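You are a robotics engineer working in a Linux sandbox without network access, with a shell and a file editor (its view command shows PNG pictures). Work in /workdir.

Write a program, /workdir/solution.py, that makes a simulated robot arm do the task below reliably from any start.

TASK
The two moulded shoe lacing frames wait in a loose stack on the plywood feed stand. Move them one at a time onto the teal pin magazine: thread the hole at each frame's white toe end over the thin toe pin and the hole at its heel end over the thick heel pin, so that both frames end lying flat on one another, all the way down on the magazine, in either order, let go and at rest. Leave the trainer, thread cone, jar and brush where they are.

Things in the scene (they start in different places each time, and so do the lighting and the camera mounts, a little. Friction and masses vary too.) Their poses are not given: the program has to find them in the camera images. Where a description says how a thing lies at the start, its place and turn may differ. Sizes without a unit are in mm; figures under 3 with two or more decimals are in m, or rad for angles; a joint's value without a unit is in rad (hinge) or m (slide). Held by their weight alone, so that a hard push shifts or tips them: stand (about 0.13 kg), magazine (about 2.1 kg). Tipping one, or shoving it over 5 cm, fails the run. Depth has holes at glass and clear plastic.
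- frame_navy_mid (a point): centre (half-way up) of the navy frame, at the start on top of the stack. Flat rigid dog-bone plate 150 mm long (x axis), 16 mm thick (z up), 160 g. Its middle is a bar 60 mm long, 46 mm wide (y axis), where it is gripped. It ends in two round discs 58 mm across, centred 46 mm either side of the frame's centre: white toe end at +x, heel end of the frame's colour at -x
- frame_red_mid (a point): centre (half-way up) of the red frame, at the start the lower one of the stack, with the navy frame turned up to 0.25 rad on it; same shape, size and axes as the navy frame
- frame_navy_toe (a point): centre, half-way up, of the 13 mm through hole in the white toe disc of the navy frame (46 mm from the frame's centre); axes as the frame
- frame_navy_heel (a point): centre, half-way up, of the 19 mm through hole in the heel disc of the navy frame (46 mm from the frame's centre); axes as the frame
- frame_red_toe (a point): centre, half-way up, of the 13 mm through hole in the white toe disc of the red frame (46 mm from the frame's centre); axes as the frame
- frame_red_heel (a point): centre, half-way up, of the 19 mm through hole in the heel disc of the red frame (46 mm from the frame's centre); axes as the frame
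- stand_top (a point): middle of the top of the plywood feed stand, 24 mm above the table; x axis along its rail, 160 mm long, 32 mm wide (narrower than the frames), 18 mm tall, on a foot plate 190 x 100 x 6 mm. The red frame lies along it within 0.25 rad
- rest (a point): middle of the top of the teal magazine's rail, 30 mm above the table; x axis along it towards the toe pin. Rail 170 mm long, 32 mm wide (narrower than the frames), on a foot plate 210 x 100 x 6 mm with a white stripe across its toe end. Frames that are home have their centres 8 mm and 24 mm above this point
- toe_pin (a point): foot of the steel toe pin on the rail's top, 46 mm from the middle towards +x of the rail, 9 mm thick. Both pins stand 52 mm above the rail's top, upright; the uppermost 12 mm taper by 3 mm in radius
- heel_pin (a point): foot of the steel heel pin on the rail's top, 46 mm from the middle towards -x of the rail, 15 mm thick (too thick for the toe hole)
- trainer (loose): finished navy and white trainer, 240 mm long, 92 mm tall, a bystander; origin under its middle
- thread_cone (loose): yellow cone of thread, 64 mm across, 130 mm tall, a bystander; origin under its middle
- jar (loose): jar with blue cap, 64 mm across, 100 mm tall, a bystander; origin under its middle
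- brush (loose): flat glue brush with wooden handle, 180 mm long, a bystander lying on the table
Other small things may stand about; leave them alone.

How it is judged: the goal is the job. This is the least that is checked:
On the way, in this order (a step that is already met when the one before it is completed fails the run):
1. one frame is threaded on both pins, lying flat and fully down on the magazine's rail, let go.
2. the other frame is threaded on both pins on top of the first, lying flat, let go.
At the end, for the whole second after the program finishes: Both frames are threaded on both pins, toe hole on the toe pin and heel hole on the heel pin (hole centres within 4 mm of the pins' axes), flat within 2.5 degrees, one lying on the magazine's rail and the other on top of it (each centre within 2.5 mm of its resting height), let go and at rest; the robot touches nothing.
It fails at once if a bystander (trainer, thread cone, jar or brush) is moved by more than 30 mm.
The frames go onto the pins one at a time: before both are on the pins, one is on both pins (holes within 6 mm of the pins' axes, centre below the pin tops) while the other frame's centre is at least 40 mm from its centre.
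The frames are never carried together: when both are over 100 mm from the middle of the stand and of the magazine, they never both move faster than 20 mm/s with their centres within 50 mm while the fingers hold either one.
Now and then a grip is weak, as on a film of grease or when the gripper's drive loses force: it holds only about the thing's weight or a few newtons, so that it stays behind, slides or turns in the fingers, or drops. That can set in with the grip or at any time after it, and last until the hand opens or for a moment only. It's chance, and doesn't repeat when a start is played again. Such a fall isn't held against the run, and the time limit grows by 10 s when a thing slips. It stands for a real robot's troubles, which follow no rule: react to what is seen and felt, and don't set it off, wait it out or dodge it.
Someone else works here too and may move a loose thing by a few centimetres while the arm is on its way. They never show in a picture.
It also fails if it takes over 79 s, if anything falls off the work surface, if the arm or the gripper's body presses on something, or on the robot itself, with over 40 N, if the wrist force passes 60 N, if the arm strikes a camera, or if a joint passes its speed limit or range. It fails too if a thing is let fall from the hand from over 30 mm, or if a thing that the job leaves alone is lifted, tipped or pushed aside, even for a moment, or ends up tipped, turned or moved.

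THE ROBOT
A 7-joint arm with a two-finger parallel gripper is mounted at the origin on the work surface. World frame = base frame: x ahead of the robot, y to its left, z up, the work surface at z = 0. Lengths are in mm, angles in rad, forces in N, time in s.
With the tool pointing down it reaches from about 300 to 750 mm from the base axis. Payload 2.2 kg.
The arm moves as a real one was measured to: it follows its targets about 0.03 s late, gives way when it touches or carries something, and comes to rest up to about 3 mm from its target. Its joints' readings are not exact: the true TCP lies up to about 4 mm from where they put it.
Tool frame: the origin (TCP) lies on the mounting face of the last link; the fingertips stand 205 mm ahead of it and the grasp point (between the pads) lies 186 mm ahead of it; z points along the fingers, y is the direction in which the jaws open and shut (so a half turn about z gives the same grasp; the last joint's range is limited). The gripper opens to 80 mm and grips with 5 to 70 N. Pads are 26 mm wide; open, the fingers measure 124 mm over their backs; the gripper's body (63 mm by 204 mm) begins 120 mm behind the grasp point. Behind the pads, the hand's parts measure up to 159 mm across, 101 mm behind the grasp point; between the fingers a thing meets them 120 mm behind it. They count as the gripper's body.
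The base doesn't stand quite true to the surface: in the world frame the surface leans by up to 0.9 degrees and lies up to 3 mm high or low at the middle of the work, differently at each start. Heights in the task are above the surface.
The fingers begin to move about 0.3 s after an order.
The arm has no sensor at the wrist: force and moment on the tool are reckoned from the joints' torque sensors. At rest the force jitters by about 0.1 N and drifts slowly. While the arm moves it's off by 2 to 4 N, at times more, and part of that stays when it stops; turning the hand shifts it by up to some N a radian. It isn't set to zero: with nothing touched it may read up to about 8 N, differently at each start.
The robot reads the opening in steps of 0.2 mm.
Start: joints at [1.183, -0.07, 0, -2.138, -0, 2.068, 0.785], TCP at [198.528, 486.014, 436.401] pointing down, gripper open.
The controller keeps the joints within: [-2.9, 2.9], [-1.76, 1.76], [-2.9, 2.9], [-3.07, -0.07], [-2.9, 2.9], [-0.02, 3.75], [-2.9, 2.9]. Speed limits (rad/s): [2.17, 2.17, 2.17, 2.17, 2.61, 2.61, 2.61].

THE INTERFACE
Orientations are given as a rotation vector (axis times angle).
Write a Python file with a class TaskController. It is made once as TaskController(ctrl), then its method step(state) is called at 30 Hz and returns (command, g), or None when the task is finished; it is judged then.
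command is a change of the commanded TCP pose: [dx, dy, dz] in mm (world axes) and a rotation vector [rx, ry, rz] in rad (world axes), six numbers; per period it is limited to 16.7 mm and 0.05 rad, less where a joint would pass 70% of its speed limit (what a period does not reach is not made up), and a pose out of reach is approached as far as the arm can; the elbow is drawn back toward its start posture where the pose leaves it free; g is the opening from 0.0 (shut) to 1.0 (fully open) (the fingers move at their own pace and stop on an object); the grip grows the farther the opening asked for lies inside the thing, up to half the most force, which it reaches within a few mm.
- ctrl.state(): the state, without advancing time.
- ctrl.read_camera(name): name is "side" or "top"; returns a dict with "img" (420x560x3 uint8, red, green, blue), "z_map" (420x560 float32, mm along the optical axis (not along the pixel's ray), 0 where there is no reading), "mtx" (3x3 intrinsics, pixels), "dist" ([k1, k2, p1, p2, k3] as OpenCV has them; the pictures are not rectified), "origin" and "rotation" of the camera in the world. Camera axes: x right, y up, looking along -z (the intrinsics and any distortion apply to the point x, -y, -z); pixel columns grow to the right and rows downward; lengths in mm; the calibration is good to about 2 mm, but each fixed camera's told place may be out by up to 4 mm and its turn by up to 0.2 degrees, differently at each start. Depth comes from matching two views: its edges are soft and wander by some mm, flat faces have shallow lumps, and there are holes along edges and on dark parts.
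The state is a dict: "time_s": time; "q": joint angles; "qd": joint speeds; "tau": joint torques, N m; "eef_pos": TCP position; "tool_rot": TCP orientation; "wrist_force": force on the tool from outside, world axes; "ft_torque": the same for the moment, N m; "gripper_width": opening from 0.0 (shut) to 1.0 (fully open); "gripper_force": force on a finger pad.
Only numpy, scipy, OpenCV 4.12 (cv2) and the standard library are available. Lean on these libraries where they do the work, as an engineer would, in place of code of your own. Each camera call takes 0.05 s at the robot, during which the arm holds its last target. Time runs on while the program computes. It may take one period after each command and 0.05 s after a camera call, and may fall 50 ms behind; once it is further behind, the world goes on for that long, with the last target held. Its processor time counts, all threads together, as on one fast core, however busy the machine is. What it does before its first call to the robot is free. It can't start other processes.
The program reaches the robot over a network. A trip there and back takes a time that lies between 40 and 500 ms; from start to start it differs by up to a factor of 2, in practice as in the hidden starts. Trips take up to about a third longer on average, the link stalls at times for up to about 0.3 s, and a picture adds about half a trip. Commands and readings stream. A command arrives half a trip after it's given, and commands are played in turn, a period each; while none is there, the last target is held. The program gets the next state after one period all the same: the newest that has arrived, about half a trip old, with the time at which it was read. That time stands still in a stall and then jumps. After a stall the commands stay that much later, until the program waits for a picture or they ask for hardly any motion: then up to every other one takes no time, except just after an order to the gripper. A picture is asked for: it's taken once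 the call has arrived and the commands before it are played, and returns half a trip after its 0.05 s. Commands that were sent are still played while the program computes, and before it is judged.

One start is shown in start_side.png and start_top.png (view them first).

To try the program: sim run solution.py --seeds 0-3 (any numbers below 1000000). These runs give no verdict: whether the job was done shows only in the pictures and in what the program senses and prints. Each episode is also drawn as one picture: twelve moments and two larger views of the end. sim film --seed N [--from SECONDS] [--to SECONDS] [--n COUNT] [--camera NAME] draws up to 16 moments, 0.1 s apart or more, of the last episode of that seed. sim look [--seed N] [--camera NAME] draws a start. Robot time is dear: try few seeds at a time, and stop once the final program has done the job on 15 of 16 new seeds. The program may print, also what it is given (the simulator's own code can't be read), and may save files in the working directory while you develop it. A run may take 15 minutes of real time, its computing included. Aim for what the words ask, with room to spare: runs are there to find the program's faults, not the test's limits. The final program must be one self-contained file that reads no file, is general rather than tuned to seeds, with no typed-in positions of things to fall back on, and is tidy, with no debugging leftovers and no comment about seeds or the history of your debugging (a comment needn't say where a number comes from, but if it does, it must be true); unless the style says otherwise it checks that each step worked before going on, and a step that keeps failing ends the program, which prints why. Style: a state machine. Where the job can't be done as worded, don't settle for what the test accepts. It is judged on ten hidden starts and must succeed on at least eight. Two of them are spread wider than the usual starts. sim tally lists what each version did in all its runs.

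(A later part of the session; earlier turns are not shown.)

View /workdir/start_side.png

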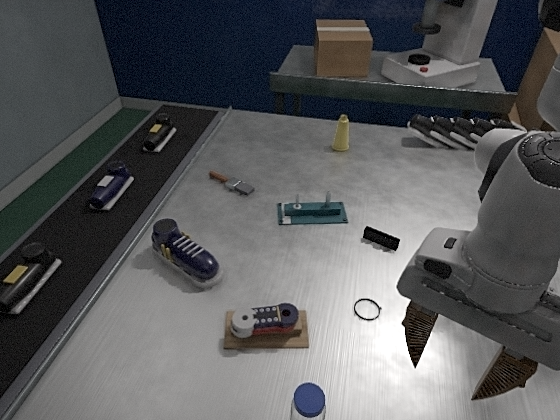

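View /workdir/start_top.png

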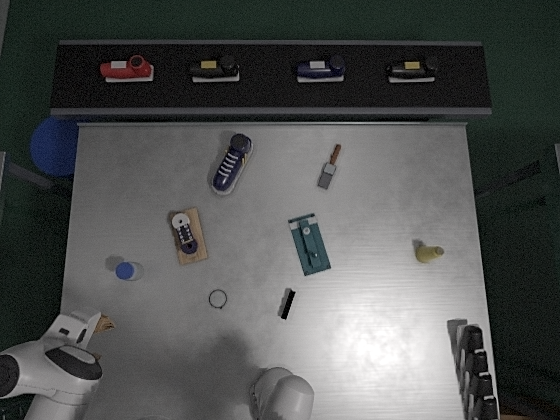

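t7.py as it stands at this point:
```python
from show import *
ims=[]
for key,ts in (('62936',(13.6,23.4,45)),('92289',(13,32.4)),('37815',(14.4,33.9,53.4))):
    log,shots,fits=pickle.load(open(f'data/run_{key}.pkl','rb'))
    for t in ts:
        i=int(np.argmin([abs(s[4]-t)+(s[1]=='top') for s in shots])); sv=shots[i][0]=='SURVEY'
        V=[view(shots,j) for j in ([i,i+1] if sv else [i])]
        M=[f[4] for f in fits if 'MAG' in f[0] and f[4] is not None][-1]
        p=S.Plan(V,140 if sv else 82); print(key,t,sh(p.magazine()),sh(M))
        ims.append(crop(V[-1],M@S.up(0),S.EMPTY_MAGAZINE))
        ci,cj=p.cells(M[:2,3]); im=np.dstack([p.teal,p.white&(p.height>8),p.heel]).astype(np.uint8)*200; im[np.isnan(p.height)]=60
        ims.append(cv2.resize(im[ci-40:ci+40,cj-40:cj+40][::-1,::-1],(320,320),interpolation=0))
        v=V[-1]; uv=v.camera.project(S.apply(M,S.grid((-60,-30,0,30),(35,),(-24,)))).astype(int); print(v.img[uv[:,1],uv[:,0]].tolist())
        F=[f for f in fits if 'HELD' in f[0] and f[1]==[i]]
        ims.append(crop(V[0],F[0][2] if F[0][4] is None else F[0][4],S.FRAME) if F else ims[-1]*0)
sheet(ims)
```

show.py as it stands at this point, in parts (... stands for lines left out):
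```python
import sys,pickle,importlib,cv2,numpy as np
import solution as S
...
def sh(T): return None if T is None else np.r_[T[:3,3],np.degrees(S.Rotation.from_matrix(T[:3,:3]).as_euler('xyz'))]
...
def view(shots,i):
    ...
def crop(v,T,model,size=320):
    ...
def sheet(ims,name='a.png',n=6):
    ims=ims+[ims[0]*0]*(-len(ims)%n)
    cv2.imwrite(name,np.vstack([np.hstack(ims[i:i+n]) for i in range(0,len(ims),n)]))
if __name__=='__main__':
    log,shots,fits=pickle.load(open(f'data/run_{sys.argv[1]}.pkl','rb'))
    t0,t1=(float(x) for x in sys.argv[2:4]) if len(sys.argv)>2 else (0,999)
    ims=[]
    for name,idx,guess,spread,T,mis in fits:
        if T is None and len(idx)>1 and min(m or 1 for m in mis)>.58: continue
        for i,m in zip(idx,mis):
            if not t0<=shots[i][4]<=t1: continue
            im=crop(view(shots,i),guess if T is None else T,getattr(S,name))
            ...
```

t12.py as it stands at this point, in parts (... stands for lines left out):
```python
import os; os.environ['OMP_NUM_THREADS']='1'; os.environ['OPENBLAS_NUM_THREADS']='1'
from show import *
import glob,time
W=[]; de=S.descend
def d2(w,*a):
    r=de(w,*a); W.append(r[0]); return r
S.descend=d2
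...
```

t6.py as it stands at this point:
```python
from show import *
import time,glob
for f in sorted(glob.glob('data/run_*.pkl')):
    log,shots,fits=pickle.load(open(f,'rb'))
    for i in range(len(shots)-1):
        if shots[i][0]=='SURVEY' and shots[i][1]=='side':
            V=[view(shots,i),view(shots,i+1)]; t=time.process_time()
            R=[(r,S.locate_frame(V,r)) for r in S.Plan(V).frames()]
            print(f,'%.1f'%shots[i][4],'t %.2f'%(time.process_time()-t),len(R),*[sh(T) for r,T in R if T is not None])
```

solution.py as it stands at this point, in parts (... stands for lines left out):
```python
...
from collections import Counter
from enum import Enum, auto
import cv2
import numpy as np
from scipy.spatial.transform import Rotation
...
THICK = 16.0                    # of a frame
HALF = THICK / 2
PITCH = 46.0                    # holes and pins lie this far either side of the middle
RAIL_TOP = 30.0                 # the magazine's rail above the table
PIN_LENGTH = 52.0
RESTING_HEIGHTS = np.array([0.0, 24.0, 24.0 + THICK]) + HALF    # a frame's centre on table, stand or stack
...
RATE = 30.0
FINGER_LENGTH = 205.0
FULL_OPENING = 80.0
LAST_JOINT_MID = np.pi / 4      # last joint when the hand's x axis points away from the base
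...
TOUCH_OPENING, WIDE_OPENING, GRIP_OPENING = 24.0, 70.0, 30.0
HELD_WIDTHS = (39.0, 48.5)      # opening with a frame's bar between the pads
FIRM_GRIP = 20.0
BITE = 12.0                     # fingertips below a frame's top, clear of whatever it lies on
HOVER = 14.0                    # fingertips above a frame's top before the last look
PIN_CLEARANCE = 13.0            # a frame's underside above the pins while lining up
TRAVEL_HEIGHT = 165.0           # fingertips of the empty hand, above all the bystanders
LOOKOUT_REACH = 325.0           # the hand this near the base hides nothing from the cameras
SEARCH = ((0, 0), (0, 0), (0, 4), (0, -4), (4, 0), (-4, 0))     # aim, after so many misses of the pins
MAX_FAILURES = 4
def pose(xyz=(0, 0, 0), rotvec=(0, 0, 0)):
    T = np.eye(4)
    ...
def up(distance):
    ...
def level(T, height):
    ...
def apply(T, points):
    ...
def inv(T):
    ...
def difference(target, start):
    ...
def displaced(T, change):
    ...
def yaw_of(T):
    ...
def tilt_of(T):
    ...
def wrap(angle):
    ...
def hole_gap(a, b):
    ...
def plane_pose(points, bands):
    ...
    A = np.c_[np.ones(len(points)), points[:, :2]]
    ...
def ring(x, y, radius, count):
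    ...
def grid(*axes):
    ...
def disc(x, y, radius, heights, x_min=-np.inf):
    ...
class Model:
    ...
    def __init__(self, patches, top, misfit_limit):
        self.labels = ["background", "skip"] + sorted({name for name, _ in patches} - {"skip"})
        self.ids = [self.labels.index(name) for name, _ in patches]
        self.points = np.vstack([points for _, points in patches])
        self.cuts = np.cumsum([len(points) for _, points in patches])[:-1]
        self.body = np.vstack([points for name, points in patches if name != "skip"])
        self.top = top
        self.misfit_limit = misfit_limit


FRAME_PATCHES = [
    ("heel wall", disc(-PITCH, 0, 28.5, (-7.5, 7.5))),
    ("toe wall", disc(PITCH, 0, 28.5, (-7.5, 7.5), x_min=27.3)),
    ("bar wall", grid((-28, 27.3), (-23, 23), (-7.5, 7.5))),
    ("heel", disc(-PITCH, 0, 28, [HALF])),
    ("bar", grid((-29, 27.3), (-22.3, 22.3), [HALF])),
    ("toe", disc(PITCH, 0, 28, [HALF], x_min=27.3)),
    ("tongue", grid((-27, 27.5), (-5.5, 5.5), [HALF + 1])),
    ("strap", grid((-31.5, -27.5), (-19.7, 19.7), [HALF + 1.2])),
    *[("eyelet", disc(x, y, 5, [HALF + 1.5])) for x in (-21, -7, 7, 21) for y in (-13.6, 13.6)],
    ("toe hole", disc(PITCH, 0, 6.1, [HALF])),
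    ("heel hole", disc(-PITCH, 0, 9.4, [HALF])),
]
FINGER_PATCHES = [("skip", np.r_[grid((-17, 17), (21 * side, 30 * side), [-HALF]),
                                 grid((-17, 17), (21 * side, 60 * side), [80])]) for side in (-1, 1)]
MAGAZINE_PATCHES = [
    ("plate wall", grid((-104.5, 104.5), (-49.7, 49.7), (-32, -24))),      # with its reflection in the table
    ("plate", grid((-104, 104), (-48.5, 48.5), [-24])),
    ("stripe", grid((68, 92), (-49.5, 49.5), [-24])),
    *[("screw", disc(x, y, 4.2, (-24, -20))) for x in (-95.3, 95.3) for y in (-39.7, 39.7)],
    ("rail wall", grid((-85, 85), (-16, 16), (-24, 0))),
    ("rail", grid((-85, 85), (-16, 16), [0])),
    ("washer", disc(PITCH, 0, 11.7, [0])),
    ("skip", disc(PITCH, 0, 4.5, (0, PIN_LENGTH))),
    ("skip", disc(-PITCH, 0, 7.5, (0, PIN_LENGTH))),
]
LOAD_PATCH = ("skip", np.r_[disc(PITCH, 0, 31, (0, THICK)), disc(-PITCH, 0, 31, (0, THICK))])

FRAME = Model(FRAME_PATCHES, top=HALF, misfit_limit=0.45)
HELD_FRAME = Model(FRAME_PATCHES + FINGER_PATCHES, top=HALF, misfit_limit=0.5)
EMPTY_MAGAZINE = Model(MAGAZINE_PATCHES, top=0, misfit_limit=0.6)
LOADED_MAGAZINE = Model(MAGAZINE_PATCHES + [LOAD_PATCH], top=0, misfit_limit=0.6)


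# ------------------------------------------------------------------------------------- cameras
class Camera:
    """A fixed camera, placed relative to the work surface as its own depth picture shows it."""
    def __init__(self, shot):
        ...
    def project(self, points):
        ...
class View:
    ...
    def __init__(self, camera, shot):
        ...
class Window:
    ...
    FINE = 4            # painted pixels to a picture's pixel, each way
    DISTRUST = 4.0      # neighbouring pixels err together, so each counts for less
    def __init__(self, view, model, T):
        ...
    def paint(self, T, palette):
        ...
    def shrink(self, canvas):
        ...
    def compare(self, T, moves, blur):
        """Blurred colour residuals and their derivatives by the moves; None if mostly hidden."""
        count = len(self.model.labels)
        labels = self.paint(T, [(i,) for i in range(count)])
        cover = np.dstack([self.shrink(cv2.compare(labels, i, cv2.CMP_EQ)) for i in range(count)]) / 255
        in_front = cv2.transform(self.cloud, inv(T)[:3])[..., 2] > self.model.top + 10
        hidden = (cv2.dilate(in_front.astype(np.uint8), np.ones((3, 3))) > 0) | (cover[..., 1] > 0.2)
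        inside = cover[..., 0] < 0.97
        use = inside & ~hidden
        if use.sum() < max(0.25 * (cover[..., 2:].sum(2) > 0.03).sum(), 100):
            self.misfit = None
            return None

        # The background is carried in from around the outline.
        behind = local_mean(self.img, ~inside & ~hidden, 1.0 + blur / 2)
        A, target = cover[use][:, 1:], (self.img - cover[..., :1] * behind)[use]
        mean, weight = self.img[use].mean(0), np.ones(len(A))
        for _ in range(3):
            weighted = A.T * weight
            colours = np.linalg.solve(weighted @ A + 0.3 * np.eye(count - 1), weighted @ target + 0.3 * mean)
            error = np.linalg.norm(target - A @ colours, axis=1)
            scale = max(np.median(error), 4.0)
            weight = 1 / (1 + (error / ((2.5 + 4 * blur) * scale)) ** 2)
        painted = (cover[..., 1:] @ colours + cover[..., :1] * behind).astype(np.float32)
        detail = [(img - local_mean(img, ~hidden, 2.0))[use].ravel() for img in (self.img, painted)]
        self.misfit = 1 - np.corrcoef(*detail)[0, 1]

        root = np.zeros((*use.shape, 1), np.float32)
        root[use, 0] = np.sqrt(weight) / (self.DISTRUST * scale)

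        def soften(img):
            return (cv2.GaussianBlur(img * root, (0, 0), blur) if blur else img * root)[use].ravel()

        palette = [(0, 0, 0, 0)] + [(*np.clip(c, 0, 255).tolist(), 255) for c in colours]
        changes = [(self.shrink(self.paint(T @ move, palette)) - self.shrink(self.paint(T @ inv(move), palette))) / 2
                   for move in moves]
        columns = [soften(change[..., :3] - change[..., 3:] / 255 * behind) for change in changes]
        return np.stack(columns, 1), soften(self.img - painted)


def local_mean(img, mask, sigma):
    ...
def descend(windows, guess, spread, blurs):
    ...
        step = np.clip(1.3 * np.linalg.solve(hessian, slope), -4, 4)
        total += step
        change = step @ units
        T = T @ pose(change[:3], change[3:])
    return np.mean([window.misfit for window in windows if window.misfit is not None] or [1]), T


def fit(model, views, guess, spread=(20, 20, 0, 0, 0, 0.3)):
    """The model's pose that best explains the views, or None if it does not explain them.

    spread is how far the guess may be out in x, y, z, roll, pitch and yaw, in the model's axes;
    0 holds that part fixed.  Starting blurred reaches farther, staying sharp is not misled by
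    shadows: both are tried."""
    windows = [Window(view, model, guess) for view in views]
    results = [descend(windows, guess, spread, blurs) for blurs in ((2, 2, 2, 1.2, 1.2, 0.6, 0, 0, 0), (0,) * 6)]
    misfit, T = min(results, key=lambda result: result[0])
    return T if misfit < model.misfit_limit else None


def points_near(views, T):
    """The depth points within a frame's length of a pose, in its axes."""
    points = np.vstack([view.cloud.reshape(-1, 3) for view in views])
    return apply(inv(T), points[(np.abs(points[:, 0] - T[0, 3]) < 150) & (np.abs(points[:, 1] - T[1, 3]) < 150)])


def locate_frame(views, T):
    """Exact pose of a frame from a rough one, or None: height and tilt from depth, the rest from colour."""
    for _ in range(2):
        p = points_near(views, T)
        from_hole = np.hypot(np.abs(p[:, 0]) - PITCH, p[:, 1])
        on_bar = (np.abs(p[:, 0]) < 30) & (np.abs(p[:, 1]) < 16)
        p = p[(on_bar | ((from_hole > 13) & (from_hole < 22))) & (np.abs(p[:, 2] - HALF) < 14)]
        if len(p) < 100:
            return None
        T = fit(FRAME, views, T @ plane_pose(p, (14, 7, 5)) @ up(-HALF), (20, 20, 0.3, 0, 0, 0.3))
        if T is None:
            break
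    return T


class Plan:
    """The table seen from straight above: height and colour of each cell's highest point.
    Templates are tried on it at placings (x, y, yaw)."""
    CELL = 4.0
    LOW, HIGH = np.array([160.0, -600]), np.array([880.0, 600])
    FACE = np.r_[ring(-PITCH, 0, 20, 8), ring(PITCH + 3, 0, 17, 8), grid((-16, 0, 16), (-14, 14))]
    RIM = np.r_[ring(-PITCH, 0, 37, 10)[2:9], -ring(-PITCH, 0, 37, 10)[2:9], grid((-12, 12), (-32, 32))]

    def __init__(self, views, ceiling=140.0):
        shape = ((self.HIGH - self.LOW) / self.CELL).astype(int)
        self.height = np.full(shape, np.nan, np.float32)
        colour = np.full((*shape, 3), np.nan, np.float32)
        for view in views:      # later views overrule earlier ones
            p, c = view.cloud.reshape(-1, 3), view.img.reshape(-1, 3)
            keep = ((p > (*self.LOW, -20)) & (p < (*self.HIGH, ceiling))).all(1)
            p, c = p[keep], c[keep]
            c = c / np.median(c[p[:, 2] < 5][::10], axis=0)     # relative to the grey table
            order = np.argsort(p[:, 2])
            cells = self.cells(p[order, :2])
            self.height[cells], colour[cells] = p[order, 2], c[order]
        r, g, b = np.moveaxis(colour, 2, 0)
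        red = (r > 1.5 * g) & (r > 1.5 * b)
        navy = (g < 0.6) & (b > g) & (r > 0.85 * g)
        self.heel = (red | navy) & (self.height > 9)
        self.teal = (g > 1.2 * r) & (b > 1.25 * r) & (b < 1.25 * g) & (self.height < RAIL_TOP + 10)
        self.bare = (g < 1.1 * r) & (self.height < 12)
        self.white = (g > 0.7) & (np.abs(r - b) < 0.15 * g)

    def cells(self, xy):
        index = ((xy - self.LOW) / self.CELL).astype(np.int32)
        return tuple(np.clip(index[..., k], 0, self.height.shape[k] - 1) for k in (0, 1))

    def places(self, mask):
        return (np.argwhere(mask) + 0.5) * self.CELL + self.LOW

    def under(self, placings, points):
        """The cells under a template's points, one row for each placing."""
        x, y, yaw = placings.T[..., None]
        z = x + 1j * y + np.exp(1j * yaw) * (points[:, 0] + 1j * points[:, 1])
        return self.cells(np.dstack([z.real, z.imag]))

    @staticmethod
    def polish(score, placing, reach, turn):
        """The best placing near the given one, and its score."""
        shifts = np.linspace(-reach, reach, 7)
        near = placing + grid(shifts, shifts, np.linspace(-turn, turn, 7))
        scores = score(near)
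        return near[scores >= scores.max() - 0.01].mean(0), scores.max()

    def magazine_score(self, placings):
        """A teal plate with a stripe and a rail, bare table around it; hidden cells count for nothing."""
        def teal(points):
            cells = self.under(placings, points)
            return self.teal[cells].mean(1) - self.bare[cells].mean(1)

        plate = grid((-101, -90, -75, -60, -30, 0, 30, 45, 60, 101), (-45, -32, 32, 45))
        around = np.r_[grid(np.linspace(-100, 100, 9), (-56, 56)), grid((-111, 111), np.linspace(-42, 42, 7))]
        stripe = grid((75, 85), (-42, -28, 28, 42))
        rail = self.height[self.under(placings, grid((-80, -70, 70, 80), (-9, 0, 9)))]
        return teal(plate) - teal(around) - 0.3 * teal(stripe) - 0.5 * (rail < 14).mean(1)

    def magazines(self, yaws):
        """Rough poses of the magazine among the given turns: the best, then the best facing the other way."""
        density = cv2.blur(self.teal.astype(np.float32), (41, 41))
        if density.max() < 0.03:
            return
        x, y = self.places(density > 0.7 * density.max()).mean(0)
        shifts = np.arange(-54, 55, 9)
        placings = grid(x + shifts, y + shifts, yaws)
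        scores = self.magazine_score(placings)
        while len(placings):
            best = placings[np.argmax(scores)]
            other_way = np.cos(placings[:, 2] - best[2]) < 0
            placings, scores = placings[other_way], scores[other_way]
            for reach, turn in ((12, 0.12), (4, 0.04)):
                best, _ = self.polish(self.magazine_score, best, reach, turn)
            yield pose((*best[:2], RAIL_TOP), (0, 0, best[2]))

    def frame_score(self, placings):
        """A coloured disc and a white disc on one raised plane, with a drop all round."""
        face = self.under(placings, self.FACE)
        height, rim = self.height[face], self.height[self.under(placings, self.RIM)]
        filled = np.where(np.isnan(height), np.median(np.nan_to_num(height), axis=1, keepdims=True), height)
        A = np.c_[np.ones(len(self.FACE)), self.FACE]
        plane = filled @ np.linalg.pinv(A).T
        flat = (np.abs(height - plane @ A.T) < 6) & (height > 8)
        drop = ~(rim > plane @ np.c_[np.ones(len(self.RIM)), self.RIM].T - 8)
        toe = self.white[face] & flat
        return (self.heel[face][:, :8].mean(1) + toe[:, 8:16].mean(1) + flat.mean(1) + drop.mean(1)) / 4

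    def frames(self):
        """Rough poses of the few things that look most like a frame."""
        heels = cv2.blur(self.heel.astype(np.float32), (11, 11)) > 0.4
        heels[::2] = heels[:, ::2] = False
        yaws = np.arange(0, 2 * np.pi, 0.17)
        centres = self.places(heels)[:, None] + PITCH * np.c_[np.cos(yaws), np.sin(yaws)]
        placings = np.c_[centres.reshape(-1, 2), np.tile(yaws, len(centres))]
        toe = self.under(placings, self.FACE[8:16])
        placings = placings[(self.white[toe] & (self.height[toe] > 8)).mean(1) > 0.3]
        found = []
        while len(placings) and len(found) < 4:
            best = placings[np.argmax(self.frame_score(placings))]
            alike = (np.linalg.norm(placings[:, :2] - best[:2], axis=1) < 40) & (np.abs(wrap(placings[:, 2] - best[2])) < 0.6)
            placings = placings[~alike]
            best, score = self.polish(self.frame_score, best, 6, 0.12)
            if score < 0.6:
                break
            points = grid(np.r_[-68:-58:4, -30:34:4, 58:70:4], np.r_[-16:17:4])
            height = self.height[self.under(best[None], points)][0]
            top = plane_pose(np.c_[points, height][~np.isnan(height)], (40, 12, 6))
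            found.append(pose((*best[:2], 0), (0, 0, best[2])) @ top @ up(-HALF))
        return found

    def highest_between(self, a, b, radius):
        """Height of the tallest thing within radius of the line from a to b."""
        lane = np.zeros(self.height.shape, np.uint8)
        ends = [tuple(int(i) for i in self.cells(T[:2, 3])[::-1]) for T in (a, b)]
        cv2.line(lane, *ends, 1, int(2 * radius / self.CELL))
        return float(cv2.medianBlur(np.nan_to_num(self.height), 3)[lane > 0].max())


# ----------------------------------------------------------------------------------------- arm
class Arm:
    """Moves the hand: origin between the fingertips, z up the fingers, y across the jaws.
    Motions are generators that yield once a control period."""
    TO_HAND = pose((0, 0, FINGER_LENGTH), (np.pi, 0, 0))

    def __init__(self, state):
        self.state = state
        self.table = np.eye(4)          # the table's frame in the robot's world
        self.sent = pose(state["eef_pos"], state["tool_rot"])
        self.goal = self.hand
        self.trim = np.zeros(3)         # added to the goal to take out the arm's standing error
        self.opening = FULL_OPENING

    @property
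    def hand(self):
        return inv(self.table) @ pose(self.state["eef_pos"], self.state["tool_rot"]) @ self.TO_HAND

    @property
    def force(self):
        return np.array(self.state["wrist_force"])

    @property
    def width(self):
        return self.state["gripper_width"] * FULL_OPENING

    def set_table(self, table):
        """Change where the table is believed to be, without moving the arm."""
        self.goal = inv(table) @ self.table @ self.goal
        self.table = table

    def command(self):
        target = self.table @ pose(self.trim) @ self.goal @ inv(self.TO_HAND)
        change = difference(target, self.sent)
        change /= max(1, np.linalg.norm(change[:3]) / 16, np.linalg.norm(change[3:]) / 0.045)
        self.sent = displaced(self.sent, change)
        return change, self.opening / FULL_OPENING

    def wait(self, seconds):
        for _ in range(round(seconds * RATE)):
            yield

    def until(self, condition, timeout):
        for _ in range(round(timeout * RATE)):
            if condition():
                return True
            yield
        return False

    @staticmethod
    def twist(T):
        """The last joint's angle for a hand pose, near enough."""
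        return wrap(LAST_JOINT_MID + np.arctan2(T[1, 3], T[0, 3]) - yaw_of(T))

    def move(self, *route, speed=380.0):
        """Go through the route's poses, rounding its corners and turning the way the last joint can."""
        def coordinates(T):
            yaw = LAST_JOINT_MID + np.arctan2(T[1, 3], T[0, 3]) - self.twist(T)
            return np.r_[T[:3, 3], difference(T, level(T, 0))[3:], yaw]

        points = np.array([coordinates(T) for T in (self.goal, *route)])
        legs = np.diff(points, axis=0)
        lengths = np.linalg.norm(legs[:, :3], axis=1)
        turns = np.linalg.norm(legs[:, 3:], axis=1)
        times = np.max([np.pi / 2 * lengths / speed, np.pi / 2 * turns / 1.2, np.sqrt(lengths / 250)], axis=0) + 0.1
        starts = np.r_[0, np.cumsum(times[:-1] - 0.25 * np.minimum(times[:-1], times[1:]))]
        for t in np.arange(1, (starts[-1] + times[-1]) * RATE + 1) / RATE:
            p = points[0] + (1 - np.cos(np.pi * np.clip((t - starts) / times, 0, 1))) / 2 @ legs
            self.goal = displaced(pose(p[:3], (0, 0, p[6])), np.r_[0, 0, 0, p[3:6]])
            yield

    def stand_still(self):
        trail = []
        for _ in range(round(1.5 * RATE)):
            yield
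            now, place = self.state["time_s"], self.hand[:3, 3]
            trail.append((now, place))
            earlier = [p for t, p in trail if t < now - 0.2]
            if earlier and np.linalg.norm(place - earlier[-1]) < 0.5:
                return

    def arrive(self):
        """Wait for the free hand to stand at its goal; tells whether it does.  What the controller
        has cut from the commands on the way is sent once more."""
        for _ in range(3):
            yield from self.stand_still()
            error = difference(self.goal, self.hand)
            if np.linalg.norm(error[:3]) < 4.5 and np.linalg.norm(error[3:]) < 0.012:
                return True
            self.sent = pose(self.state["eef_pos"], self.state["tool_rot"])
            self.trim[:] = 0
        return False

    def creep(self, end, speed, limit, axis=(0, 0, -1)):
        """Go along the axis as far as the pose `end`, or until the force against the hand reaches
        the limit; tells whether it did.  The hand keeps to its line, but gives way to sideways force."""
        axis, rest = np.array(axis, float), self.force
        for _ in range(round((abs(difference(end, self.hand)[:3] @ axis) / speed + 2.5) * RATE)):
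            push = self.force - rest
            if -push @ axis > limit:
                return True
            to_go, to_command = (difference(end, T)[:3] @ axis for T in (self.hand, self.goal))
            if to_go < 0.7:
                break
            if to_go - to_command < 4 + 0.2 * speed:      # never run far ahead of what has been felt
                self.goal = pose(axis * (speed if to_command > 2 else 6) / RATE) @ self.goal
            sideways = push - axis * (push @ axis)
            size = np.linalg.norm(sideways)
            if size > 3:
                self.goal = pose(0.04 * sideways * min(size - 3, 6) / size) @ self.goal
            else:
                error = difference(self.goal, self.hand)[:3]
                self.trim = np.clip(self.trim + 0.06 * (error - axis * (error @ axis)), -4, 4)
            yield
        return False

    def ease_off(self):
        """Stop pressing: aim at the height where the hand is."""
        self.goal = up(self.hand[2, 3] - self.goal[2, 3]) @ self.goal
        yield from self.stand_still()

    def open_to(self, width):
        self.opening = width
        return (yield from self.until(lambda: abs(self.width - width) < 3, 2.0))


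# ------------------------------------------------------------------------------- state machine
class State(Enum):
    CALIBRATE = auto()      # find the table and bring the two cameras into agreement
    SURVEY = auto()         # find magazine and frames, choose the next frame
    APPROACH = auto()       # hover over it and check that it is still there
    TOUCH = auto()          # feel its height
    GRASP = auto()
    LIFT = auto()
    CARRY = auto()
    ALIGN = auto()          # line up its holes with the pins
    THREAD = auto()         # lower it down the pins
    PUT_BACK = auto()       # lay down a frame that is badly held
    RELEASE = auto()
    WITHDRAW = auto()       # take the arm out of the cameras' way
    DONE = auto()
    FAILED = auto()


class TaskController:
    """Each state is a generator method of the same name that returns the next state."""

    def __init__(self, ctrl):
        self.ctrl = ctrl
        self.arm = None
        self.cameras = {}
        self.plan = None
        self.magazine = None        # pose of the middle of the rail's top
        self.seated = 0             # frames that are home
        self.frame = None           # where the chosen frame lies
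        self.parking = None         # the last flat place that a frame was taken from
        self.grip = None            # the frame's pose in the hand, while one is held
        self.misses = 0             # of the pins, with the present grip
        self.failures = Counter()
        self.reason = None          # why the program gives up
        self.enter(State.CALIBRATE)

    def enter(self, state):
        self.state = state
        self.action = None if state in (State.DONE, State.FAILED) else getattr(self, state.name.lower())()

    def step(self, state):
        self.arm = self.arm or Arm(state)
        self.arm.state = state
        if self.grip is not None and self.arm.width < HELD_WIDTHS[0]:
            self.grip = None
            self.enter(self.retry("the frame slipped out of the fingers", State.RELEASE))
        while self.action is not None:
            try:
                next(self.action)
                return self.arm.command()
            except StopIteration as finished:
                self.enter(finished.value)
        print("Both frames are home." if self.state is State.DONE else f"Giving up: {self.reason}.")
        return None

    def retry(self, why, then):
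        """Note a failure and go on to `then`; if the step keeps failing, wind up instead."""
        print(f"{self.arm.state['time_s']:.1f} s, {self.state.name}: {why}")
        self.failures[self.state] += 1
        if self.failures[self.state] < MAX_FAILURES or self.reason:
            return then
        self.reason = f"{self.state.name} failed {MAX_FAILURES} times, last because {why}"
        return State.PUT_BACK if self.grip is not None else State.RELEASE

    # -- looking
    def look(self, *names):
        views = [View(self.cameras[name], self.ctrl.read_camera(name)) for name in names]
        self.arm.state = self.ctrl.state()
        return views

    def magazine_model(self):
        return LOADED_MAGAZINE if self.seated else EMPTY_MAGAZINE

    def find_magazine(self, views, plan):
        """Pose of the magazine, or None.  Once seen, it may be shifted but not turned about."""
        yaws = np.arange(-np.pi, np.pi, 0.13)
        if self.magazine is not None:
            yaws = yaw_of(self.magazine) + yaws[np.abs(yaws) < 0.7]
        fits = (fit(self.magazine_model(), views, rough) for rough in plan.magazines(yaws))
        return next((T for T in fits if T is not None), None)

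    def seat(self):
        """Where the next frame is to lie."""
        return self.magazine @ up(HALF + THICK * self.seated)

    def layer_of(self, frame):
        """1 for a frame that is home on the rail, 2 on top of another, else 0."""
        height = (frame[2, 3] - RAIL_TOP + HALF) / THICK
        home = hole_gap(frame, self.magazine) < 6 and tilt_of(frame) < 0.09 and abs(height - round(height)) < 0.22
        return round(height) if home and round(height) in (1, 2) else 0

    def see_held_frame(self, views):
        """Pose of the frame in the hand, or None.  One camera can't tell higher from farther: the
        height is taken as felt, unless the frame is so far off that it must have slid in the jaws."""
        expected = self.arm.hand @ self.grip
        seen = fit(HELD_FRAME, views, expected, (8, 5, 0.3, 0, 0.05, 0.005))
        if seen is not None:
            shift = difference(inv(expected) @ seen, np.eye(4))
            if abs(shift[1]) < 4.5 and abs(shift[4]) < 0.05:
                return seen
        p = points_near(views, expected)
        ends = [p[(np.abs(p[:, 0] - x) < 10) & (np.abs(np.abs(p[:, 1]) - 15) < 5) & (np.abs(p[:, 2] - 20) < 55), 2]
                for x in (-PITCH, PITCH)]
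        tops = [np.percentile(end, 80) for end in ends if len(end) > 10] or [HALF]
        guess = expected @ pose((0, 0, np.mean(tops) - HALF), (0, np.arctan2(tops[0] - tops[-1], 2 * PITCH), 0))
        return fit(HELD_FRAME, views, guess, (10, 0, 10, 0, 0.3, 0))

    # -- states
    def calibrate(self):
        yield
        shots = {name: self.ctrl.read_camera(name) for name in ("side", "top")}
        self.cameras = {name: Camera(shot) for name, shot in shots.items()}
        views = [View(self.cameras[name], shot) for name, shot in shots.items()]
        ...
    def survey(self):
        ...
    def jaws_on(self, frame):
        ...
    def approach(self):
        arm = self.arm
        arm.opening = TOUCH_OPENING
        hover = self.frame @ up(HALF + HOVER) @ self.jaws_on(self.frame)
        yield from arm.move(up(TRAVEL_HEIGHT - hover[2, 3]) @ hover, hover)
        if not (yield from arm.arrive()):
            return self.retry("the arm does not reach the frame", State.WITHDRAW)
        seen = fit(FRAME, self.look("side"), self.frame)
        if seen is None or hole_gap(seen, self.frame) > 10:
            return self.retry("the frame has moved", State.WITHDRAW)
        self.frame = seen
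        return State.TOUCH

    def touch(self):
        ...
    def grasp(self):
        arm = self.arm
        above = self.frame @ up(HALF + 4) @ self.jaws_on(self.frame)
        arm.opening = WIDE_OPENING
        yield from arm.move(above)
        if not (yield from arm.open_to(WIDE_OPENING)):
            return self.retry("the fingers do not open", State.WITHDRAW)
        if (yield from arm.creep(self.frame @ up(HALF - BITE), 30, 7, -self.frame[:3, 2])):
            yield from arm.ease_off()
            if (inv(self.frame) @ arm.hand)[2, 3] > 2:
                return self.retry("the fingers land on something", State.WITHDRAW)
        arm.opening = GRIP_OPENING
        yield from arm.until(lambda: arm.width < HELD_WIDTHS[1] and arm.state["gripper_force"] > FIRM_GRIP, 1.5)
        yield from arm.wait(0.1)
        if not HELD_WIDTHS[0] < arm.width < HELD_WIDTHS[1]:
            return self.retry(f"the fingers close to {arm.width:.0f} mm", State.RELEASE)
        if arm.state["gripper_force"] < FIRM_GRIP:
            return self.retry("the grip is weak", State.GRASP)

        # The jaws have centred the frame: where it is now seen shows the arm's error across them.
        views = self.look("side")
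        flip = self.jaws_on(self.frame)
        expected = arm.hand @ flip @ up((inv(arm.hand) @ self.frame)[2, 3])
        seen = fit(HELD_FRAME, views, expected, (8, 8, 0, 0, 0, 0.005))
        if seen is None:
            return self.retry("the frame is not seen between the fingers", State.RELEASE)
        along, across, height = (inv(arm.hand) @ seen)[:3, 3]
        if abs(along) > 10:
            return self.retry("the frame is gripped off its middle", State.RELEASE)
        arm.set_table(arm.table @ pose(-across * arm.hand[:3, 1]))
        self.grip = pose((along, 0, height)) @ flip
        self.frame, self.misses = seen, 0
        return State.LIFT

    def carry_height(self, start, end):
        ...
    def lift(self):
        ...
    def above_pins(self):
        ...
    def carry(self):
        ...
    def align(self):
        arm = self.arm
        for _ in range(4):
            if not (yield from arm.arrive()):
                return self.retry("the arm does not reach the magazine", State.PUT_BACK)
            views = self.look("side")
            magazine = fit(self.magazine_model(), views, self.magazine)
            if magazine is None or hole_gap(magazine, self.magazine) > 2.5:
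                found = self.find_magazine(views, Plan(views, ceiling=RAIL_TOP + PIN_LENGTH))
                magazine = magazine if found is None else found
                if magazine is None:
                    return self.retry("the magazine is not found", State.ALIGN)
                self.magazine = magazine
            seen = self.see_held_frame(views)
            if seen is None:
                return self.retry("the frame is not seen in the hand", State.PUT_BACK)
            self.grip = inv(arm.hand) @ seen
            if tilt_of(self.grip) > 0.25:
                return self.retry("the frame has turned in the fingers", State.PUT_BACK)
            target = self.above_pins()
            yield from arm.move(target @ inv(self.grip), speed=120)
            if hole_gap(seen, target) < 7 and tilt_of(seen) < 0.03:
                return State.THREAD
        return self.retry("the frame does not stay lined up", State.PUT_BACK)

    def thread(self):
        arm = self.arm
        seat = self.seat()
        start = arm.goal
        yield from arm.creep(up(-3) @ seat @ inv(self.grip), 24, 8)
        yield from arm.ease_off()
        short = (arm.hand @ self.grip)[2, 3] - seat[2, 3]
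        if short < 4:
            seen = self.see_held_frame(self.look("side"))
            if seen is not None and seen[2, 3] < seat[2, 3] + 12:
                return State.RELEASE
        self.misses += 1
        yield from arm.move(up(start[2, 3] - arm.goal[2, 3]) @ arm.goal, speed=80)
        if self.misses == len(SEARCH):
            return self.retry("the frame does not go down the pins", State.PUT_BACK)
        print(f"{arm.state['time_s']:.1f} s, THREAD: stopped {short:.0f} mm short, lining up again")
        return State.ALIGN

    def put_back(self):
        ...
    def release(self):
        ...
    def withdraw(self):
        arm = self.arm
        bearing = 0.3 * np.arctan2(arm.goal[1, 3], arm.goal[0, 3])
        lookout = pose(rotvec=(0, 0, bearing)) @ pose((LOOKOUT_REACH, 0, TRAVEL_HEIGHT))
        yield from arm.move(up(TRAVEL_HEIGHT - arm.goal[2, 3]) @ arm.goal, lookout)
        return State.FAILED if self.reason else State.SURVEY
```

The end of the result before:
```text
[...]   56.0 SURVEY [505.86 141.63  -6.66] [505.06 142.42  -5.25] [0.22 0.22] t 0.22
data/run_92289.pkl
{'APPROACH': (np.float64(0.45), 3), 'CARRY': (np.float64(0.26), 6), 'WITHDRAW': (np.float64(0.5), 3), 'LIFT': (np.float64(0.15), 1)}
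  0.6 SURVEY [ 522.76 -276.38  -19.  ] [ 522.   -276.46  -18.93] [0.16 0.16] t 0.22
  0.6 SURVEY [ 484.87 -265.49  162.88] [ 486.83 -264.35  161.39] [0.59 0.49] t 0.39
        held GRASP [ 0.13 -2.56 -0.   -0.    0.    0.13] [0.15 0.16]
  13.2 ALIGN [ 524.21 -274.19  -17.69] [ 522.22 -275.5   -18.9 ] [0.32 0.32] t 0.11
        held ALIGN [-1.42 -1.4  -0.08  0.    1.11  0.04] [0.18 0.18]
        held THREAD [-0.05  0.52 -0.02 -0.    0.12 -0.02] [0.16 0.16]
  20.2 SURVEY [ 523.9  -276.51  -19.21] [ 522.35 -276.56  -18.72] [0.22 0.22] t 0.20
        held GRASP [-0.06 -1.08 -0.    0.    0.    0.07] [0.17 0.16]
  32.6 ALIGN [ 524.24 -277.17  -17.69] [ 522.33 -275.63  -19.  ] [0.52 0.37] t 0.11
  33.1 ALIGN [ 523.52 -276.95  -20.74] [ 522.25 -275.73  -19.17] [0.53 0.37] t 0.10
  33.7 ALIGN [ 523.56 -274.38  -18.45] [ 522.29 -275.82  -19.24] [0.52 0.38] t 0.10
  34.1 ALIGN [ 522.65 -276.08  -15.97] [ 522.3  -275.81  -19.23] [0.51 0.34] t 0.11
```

```bash
cd /workdir; cat > t13.py <<'E'
from show import *
import inspect,textwrap
src=textwrap.dedent(inspect.getsource(S.Window.compare)).replace('    detail = ','    self.dbg=(painted,use)\n    detail = ')
exec(src,S.__dict__); S.Window.compare=S.compare
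ims=[]
for key,t in eval(sys.argv[1]):
    log,shots,fits=pickle.load(open(f'data/run_{key}.pkl','rb'))
    i=int(np.argmin([abs(s[4]-t)+(s[1]=='top') for s in shots])); V=[view(shots,i)]
    x=[x for x in fits if 'FRAME' in x[0] and x[1]==[i]][0]; m=getattr(S,x[0])
    w=S.Window(V[0],m,x[2]); mf,T=S.descend([w],x[2],x[3],(0,)*8); print(mf,sh(S.inv(x[2])@T))
    p,u=w.dbg
    for im in (w.img,p*(.3+.7*u[...,None]),128+2*(w.img-p)*u[...,None]):
        o=np.zeros((400,600,3),np.uint8); im=cv2.resize(im.clip(0,255).astype(np.uint8),None,fx=7,fy=7,interpolation=0)[:400,:600,::-1]; o[:im.shape[0],:im.shape[1]]=im; ims.append(o)
sheet(ims,n=3)
E
python3 t13.py "[('37815',14.5),('37815',34),('37815',53.5),('37815',56.4)]"
```

View /workdir/a.png

```text
0.3095195696971831 [ 2.65  0.94 -0.08  0.   -0.25 -0.06]
0.46055401440754773 [ 1.69  3.   -0.02  0.   -0.24 -0.08]
0.4309435530796343 [ 0.76  3.9  -0.02 -0.    0.02 -0.02]
0.37544580147010664 [ 0.56  0.29 -0.01 -0.    0.48  0.07]
```

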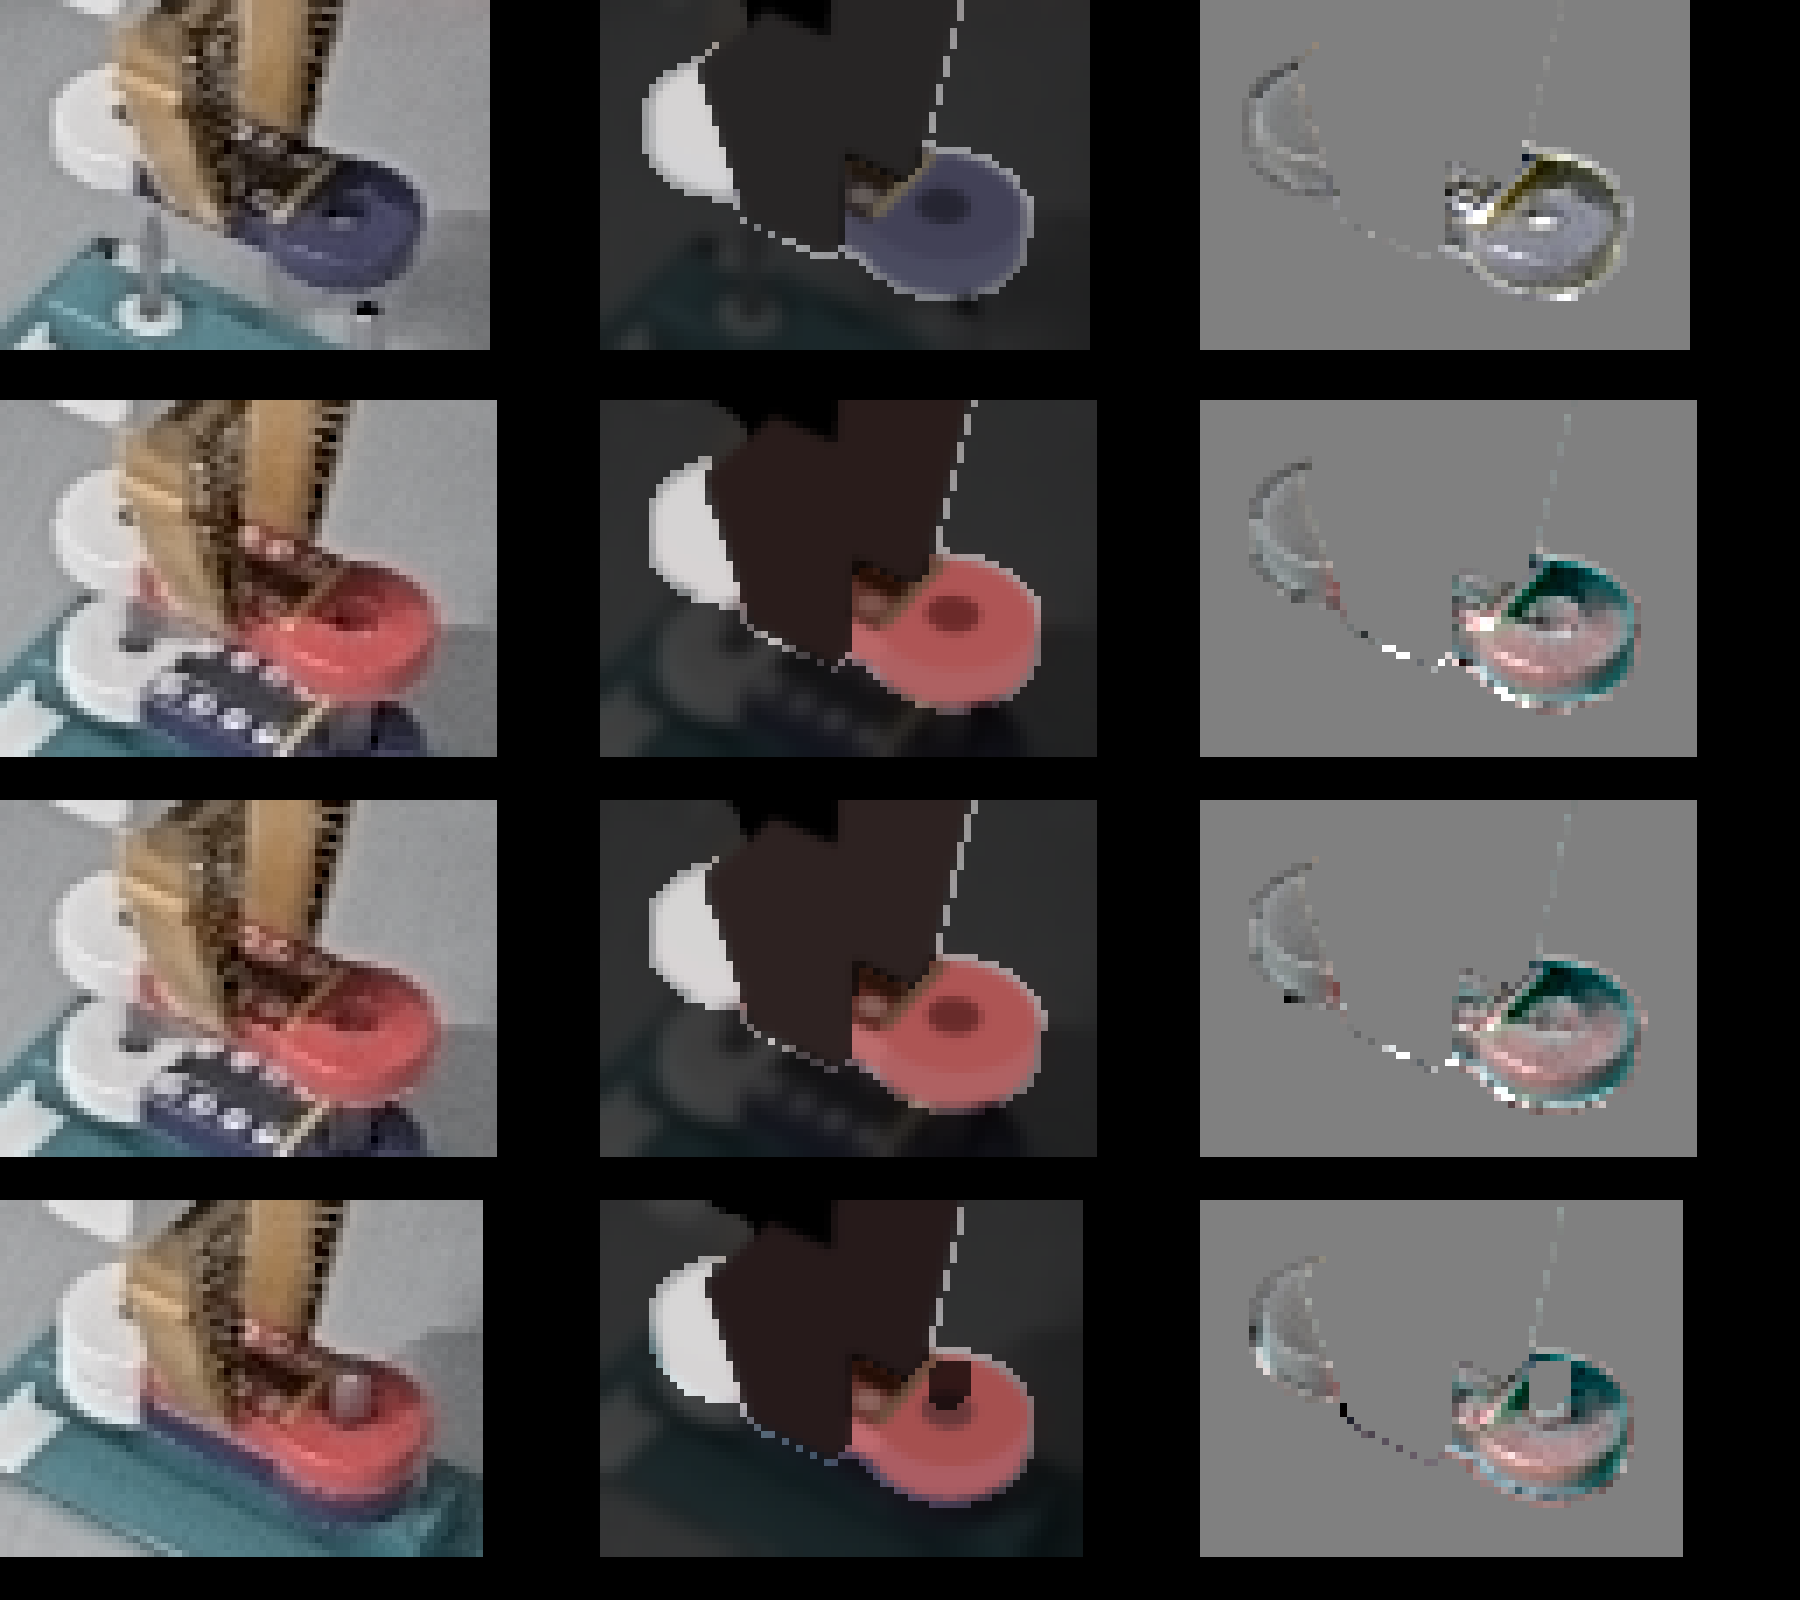

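```bash
cd /workdir; python3 - <<'E'
s=open('solution.py').read()
def rep(a,b,cnt=1):
    global s
    assert s.count(a)>=1,a
    s=s.replace(a,b)
def between(a,b,new):
    global s
    i=s.index(a); j=s.index(b,i); s=s[:i]+new+s[j:]
between('FINGER_PATCHES =','MAGAZINE_PATCHES','''FINGER = {side: ("skip", np.r_[grid((-16, 16), (22 * side, 29 * side), [-HALF]),
                               grid((-16, 16), (22 * side, 55 * side), [80])]) for side in (-1, 1)}
''')
rep('''HELD_FRAME = Model(FRAME_PATCHES + FINGER_PATCHES, top=HALF, misfit_limit=0.5)
''','''HELD_FRAME = {near: Model([FINGER[-near], *FRAME_PATCHES, FINGER[near]], top=HALF, misfit_limit=0.5) for near in (-1, 1)}
''')
rep('''        inside = cover[..., 0] < 0.97
''','''        inside = cover[..., 2:].sum(2) > 0.04
''')
rep('0.25 * (cover[..., 2:].sum(2) > 0.03).sum()','0.2 * inside.sum()')
rep('local_mean(self.img, ~inside & ~hidden,','local_mean(self.img, (cover[..., 0] > 0.95) & ~hidden,')
between('def fit(model','def points_near','''def fit(model, views, guesses, spread=(20, 20, 0, 0, 0, 0.3)):
    """The model's pose that best explains the views (None if it does not explain them) and its misfit.

    spread is how far a guess may be out in x, y, z, roll, pitch and yaw, in the model's axes;
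    0 holds that part fixed.  Starting blurred reaches farther, staying sharp is not misled by
    shadows: both are tried."""
    results = [descend([Window(view, model, guess) for view in views], guess, spread, blurs)
               for guess in guesses for blurs in ((2, 2, 2, 1.2, 1.2, 0.6, 0, 0, 0), (0,) * 6)]
    misfit, T = min(results, key=lambda result: result[0], default=(1, None))
    return (T if misfit < model.misfit_limit else None), misfit


def fit_held(view, guess, spread):
    """fit() for a frame between the fingers."""
    near = 1 if (inv(guess) @ view.camera.pose)[1, 3] > 0 else -1
    return fit(HELD_FRAME[near], [view], [guess], spread)


''')
rep('T = fit(FRAME, views, T @ plane_pose(p, (14, 7, 5)) @ up(-HALF), (20','T, _ = fit(FRAME, views, [T @ plane_pose(p, (14, 7, 5)) @ up(-HALF)], (20')
rep('''        fits = (fit(self.magazine_model(), views, rough) for rough in plan.magazines(yaws))
        return next((T for T in fits if T is not None), None)
''','''        return fit(self.magazine_model(), views, plan.magazines(yaws))[0]
''')
between('    def see_held_frame','    # -- states','''    def see_held_frame(self, view):
        """Pose of the frame in the hand, or None.  One camera can't tell higher from farther, so two
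        accounts are compared: it sits as it was gripped and the arm is a little off, or it has slid."""
        expected = self.arm.hand @ self.grip
        firm, firm_misfit = fit_held(view, expected, (8, 5, 0, 0, 0, 0.005))
        p = points_near([view], expected)
        ends = [p[(np.abs(p[:, 0] - x) < 10) & (np.abs(np.abs(p[:, 1]) - 15) < 5) & (np.abs(p[:, 2] - 20) < 55), 2]
                for x in (-PITCH, PITCH)]
        tops = [np.percentile(end, 80) for end in ends if len(end) > 10] or [HALF]
        guess = expected @ pose((0, 0, np.mean(tops) - HALF), (0, np.arctan2(tops[0] - tops[-1], 2 * PITCH), 0))
        slid, slid_misfit = fit_held(view, guess, (10, 0, 10, 0, 0.3, 0))
        if firm is None or slid is None:
            return slid if firm is None else firm
        far_off = abs((inv(expected) @ firm)[1, 3]) > 5
        turned = tilt_of(inv(expected) @ slid) > 0.04 and slid_misfit < firm_misfit - 0.03
        return slid if far_off or turned else firm

''')
rep('seen = fit(FRAME, self.look("side"), self.frame)','seen, _ = fit(FRAME, self.look("side"), [self.frame])')
rep('''        views = self.look("side")
        flip''','''        view, = self.look("side")
        flip''')
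rep('seen = fit(HELD_FRAME, views, expected, (8, 8, 0, 0, 0, 0.005))','seen, _ = fit_held(view, expected, (8, 8, 0, 0, 0, 0.005))')
rep('magazine = fit(self.magazine_model(), views, self.magazine)','magazine, _ = fit(self.magazine_model(), views, [self.magazine])')
rep('self.see_held_frame(views)','self.see_held_frame(*views)'); rep('self.see_held_frame(self.look("side"))','self.see_held_frame(*self.look("side"))')
rep('yield from arm.move(up(TRAVEL_HEIGHT - arm.goal[2, 3]) @ arm.goal, lookout)','yield from arm.move(up(TRAVEL_HEIGHT - arm.goal[2, 3]) @ arm.goal, lookout, speed=340)')
rep('def move(self, *route, speed=380.0)','def move(self, *route, speed=430.0)')
open('solution.py','w').write(s)
s=open('dbg_tail.py').read()
between('_W=[]','_TC=','''_fit=fit; _FITS=[]
def fit(model,views,guesses,spread=(20,20,0,0,0,.3)):
    guesses=list(guesses); T,m=_fit(model,views,guesses,spread)
    name=([k for k,v in globals().items() if v is model]+['HELD'])[0]
    if not guesses: print('no guesses',name); return T,m
    guess=guesses[0]
    if VERB and (T is not None or len(views)==1 or m<.55 or 'MAG' in name): print('     fit',name,_sh(T),'d',None if T is None else _sh(inv(guess)@T),'%.2f'%m)
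    _FITS.append((name,[v.idx for v in views if hasattr(v,'idx')],guess,spread,T,[m]*2))
    return T,m
''')
open('dbg_tail.py','w').write(s)
s=open('show.py').read()
rep('getattr(S,name))',"S.FRAME if 'HELD' in name else getattr(S,name))")
open('show.py','w').write(s)
E
cat > t14.py <<'E'
import os; os.environ['OMP_NUM_THREADS']='1'; os.environ['OPENBLAS_NUM_THREADS']='1'
from show import *
import glob,time,types
R=[]; fh=S.fit_held
def f2(*a):
    r=fh(*a); R.append(r); return r
S.fit_held=f2
for f in sorted(glob.glob('data/run_*.pkl')):
    log,shots,fits=pickle.load(open(f,'rb')); print(f)
    for i,s in enumerate(shots):
        if s[0] not in('ALIGN','THREAD'): continue
        for x in [x for x in fits if 'HELD' in x[0] and x[1]==[i]][:1]:
            v=view(shots,i); o=types.SimpleNamespace(arm=types.SimpleNamespace(hand=x[2]),grip=np.eye(4)); R.clear()
            T=S.TaskController.see_held_frame(o,v)
            print(' ',s[0],[(None if X is None else sh(S.inv(x[2])@X)[[0,1,2,4]],round(float(m),2)) for X,m in R],'firm' if T is R[0][0] else 'SLID',end=' ')
            for z,p in((0,.08),(0,-.2),(0,.4),(6,0),(-25,.1),(-45,0)):
                o.arm.hand=T@S.inv(S.pose((2,0,-z),(0,p,0))); X=S.TaskController.see_held_frame(o,v)
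                print('-' if X is None else '%.1f/%.0f'%(S.hole_gap(X,T),np.degrees(S.tilt_of(S.inv(T)@X))),end=' ')
            print()
E
python3 t14.py
```

```text
data/run_37815.pkl
  ALIGN [(array([2.05, 1.54, 0.  , 0.  ]), 0.29), (array([ 3.05, -0.  , -1.65, -0.08]), 0.28)] firm 0.1/0 0.1/0 0.1/0 0.1/0 0.1/0 0.2/0 
  ALIGN [(array([-0.18,  0.89,  0.  ,  0.  ]), 0.24), (array([ 0.28, -0.  , -0.82, -0.15]), 0.24)] firm 0.0/0 0.0/0 0.0/0 0.0/0 0.0/0 0.0/0 
  THREAD [(array([ 0.23, -0.07,  0.  ,  0.  ]), 0.19), (array([ 0.27,  0.  ,  0.08, -0.13]), 0.19)] firm 0.1/0 0.1/0 0.1/0 0.1/0 7.4/6 0.1/0 
  ALIGN [(array([ 1.37,  3.52, -0.  ,  0.  ]), 0.4), (array([ 3.49,  0.  , -3.42, -0.42]), 0.39)] firm 0.0/0 0.0/0 0.0/0 0.0/0 0.0/0 0.0/0 
  ALIGN [(array([ 0.71,  4.17, -0.  ,  0.  ]), 0.36), (array([ 3.16,  0.  , -4.26, -0.05]), 0.35)] firm 0.0/0 0.0/0 0.0/0 0.0/0 0.0/0 0.0/0 
  THREAD [(array([0.51, 0.19, 0.  , 0.  ]), 0.31), (array([ 0.72,  0.  , -0.34,  0.55]), 0.31)] firm 0.2/1 0.1/0 0.1/1 0.1/1 5.0/6 1.0/0 
data/run_62936.pkl
  ALIGN [(array([-2.28,  2.44, -0.  ,  0.  ]), 0.12), (array([-0.04, -0.  , -2.15, -0.47]), 0.11)] firm 0.1/0 0.1/0 0.1/0 0.1/0 0.1/0 0.2/0 
  ALIGN [(array([-0.77,  0.8 ,  0.  ,  0.  ]), 0.13), (array([-0.04,  0.  , -0.58, -0.26]), 0.13)] firm 0.0/0 2.9/11 - 0.0/0 0.0/0 0.0/0 
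  THREAD [(array([-0.31,  1.62,  0.  ,  0.  ]), 0.11), (array([-1.29, -0.  , -7.25, 11.54]), 0.22)] firm 0.1/1 0.1/1 13.3/30 0.0/1 3.3/11 3.9/12 
  ALIGN [(array([-2.05,  1.3 ,  0.  ,  0.  ]), 0.16), (array([-0.81,  0.  , -1.24,  0.01]), 0.16)] firm 0.1/0 2.1/9 9.4/27 0.1/0 1.8/9 2.6/19 
  THREAD [(array([-0.35,  1.31,  0.  ,  0.  ]), 0.18), (array([ 0.89,  0.  , -1.09,  0.98]), 0.19)] firm 0.1/1 0.1/1 0.1/1 0.0/1 7.9/6 7.7/18 
data/run_70076.pkl
  ALIGN [(array([-2.09, -0.33, -0.  ,  0.  ]), 0.16), (array([-2.1 ,  0.  ,  0.26,  0.15]), 0.16)] firm 0.0/0 0.0/0 0.0/0 0.0/0 0.0/0 0.0/0 
  THREAD [(array([0.15, 0.26, 0.  , 0.  ]), 0.17), (array([ 0.08,  0.  , -0.34, -0.34]), 0.17)] firm 0.2/0 0.1/0 0.0/0 0.1/0 0.1/0 0.1/0 
  ALIGN [(array([-2.25, -0.46, -0.  ,  0.  ]), 0.17), (array([-2.27,  0.  ,  0.25, -0.04]), 0.17)] firm 0.0/0 0.0/0 0.0/0 0.0/0 0.0/0 0.0/0 
  THREAD [(array([0.51, 0.98, 0.  , 0.  ]), 0.22), (array([ 0.61, -0.  , -0.56,  0.78]), 0.18)] firm 0.1/1 0.2/1 0.1/1 0.2/1 0.2/1 3.8/0 
data/run_79306.pkl
  ALIGN [(array([ 3.66, -0.97,  0.  ,  0.  ]), 0.2), (array([ 3.51,  0.  ,  0.67, -0.84]), 0.19)] firm 0.1/1 0.1/1 0.1/1 0.1/1 0.1/1 0.1/1 
  THREAD [(array([0.04, 0.52, 0.  , 0.  ]), 0.16), (array([ 0.24,  0.  , -0.68, -1.35]), 0.14)] firm 0.1/1 0.1/1 0.1/1 0.1/1 0.1/1 0.1/1 
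  ALIGN [(array([ 3.55, -1.56,  0.  ,  0.  ]), 0.24), (array([ 3.25,  0.  ,  1.6 , -0.87]), 0.23)] firm 0.2/1 0.1/1 0.1/1 0.1/1 0.2/1 0.1/1 
  ALIGN [(array([-0.13,  0.69,  0.  ,  0.  ]), 0.23), (array([ 0.11,  0.  , -0.64, -0.3 ]), 0.22)] firm 0.0/0 0.0/0 0.1/0 0.0/0 0.0/0 0.1/0 
  THREAD [(array([0.35, 1.21, 0.  , 0.  ]), 0.2), (array([ 0.69,  0.  , -1.24, -0.15]), 0.19)] firm 0.0/0 0.0/0 0.0/0 0.0/0 0.0/0 2.0/0 
data/run_92289.pkl
  ALIGN [(array([-1.96, -0.57,  0.  ,  0.  ]), 0.15), (array([-2.45,  0.  ,  0.47,  0.78]), 0.16)] firm 0.2/1 0.2/1 0.3/1 0.2/1 0.2/1 0.3/1 
  THREAD [(array([-0.09,  0.77,  0.  ,  0.  ]), 0.12), (array([ 0.32, -0.  , -0.6 , -0.02]), 0.12)] firm 0.0/0 0.0/0 5.0/23 0.0/0 0.0/0 0.0/0
```

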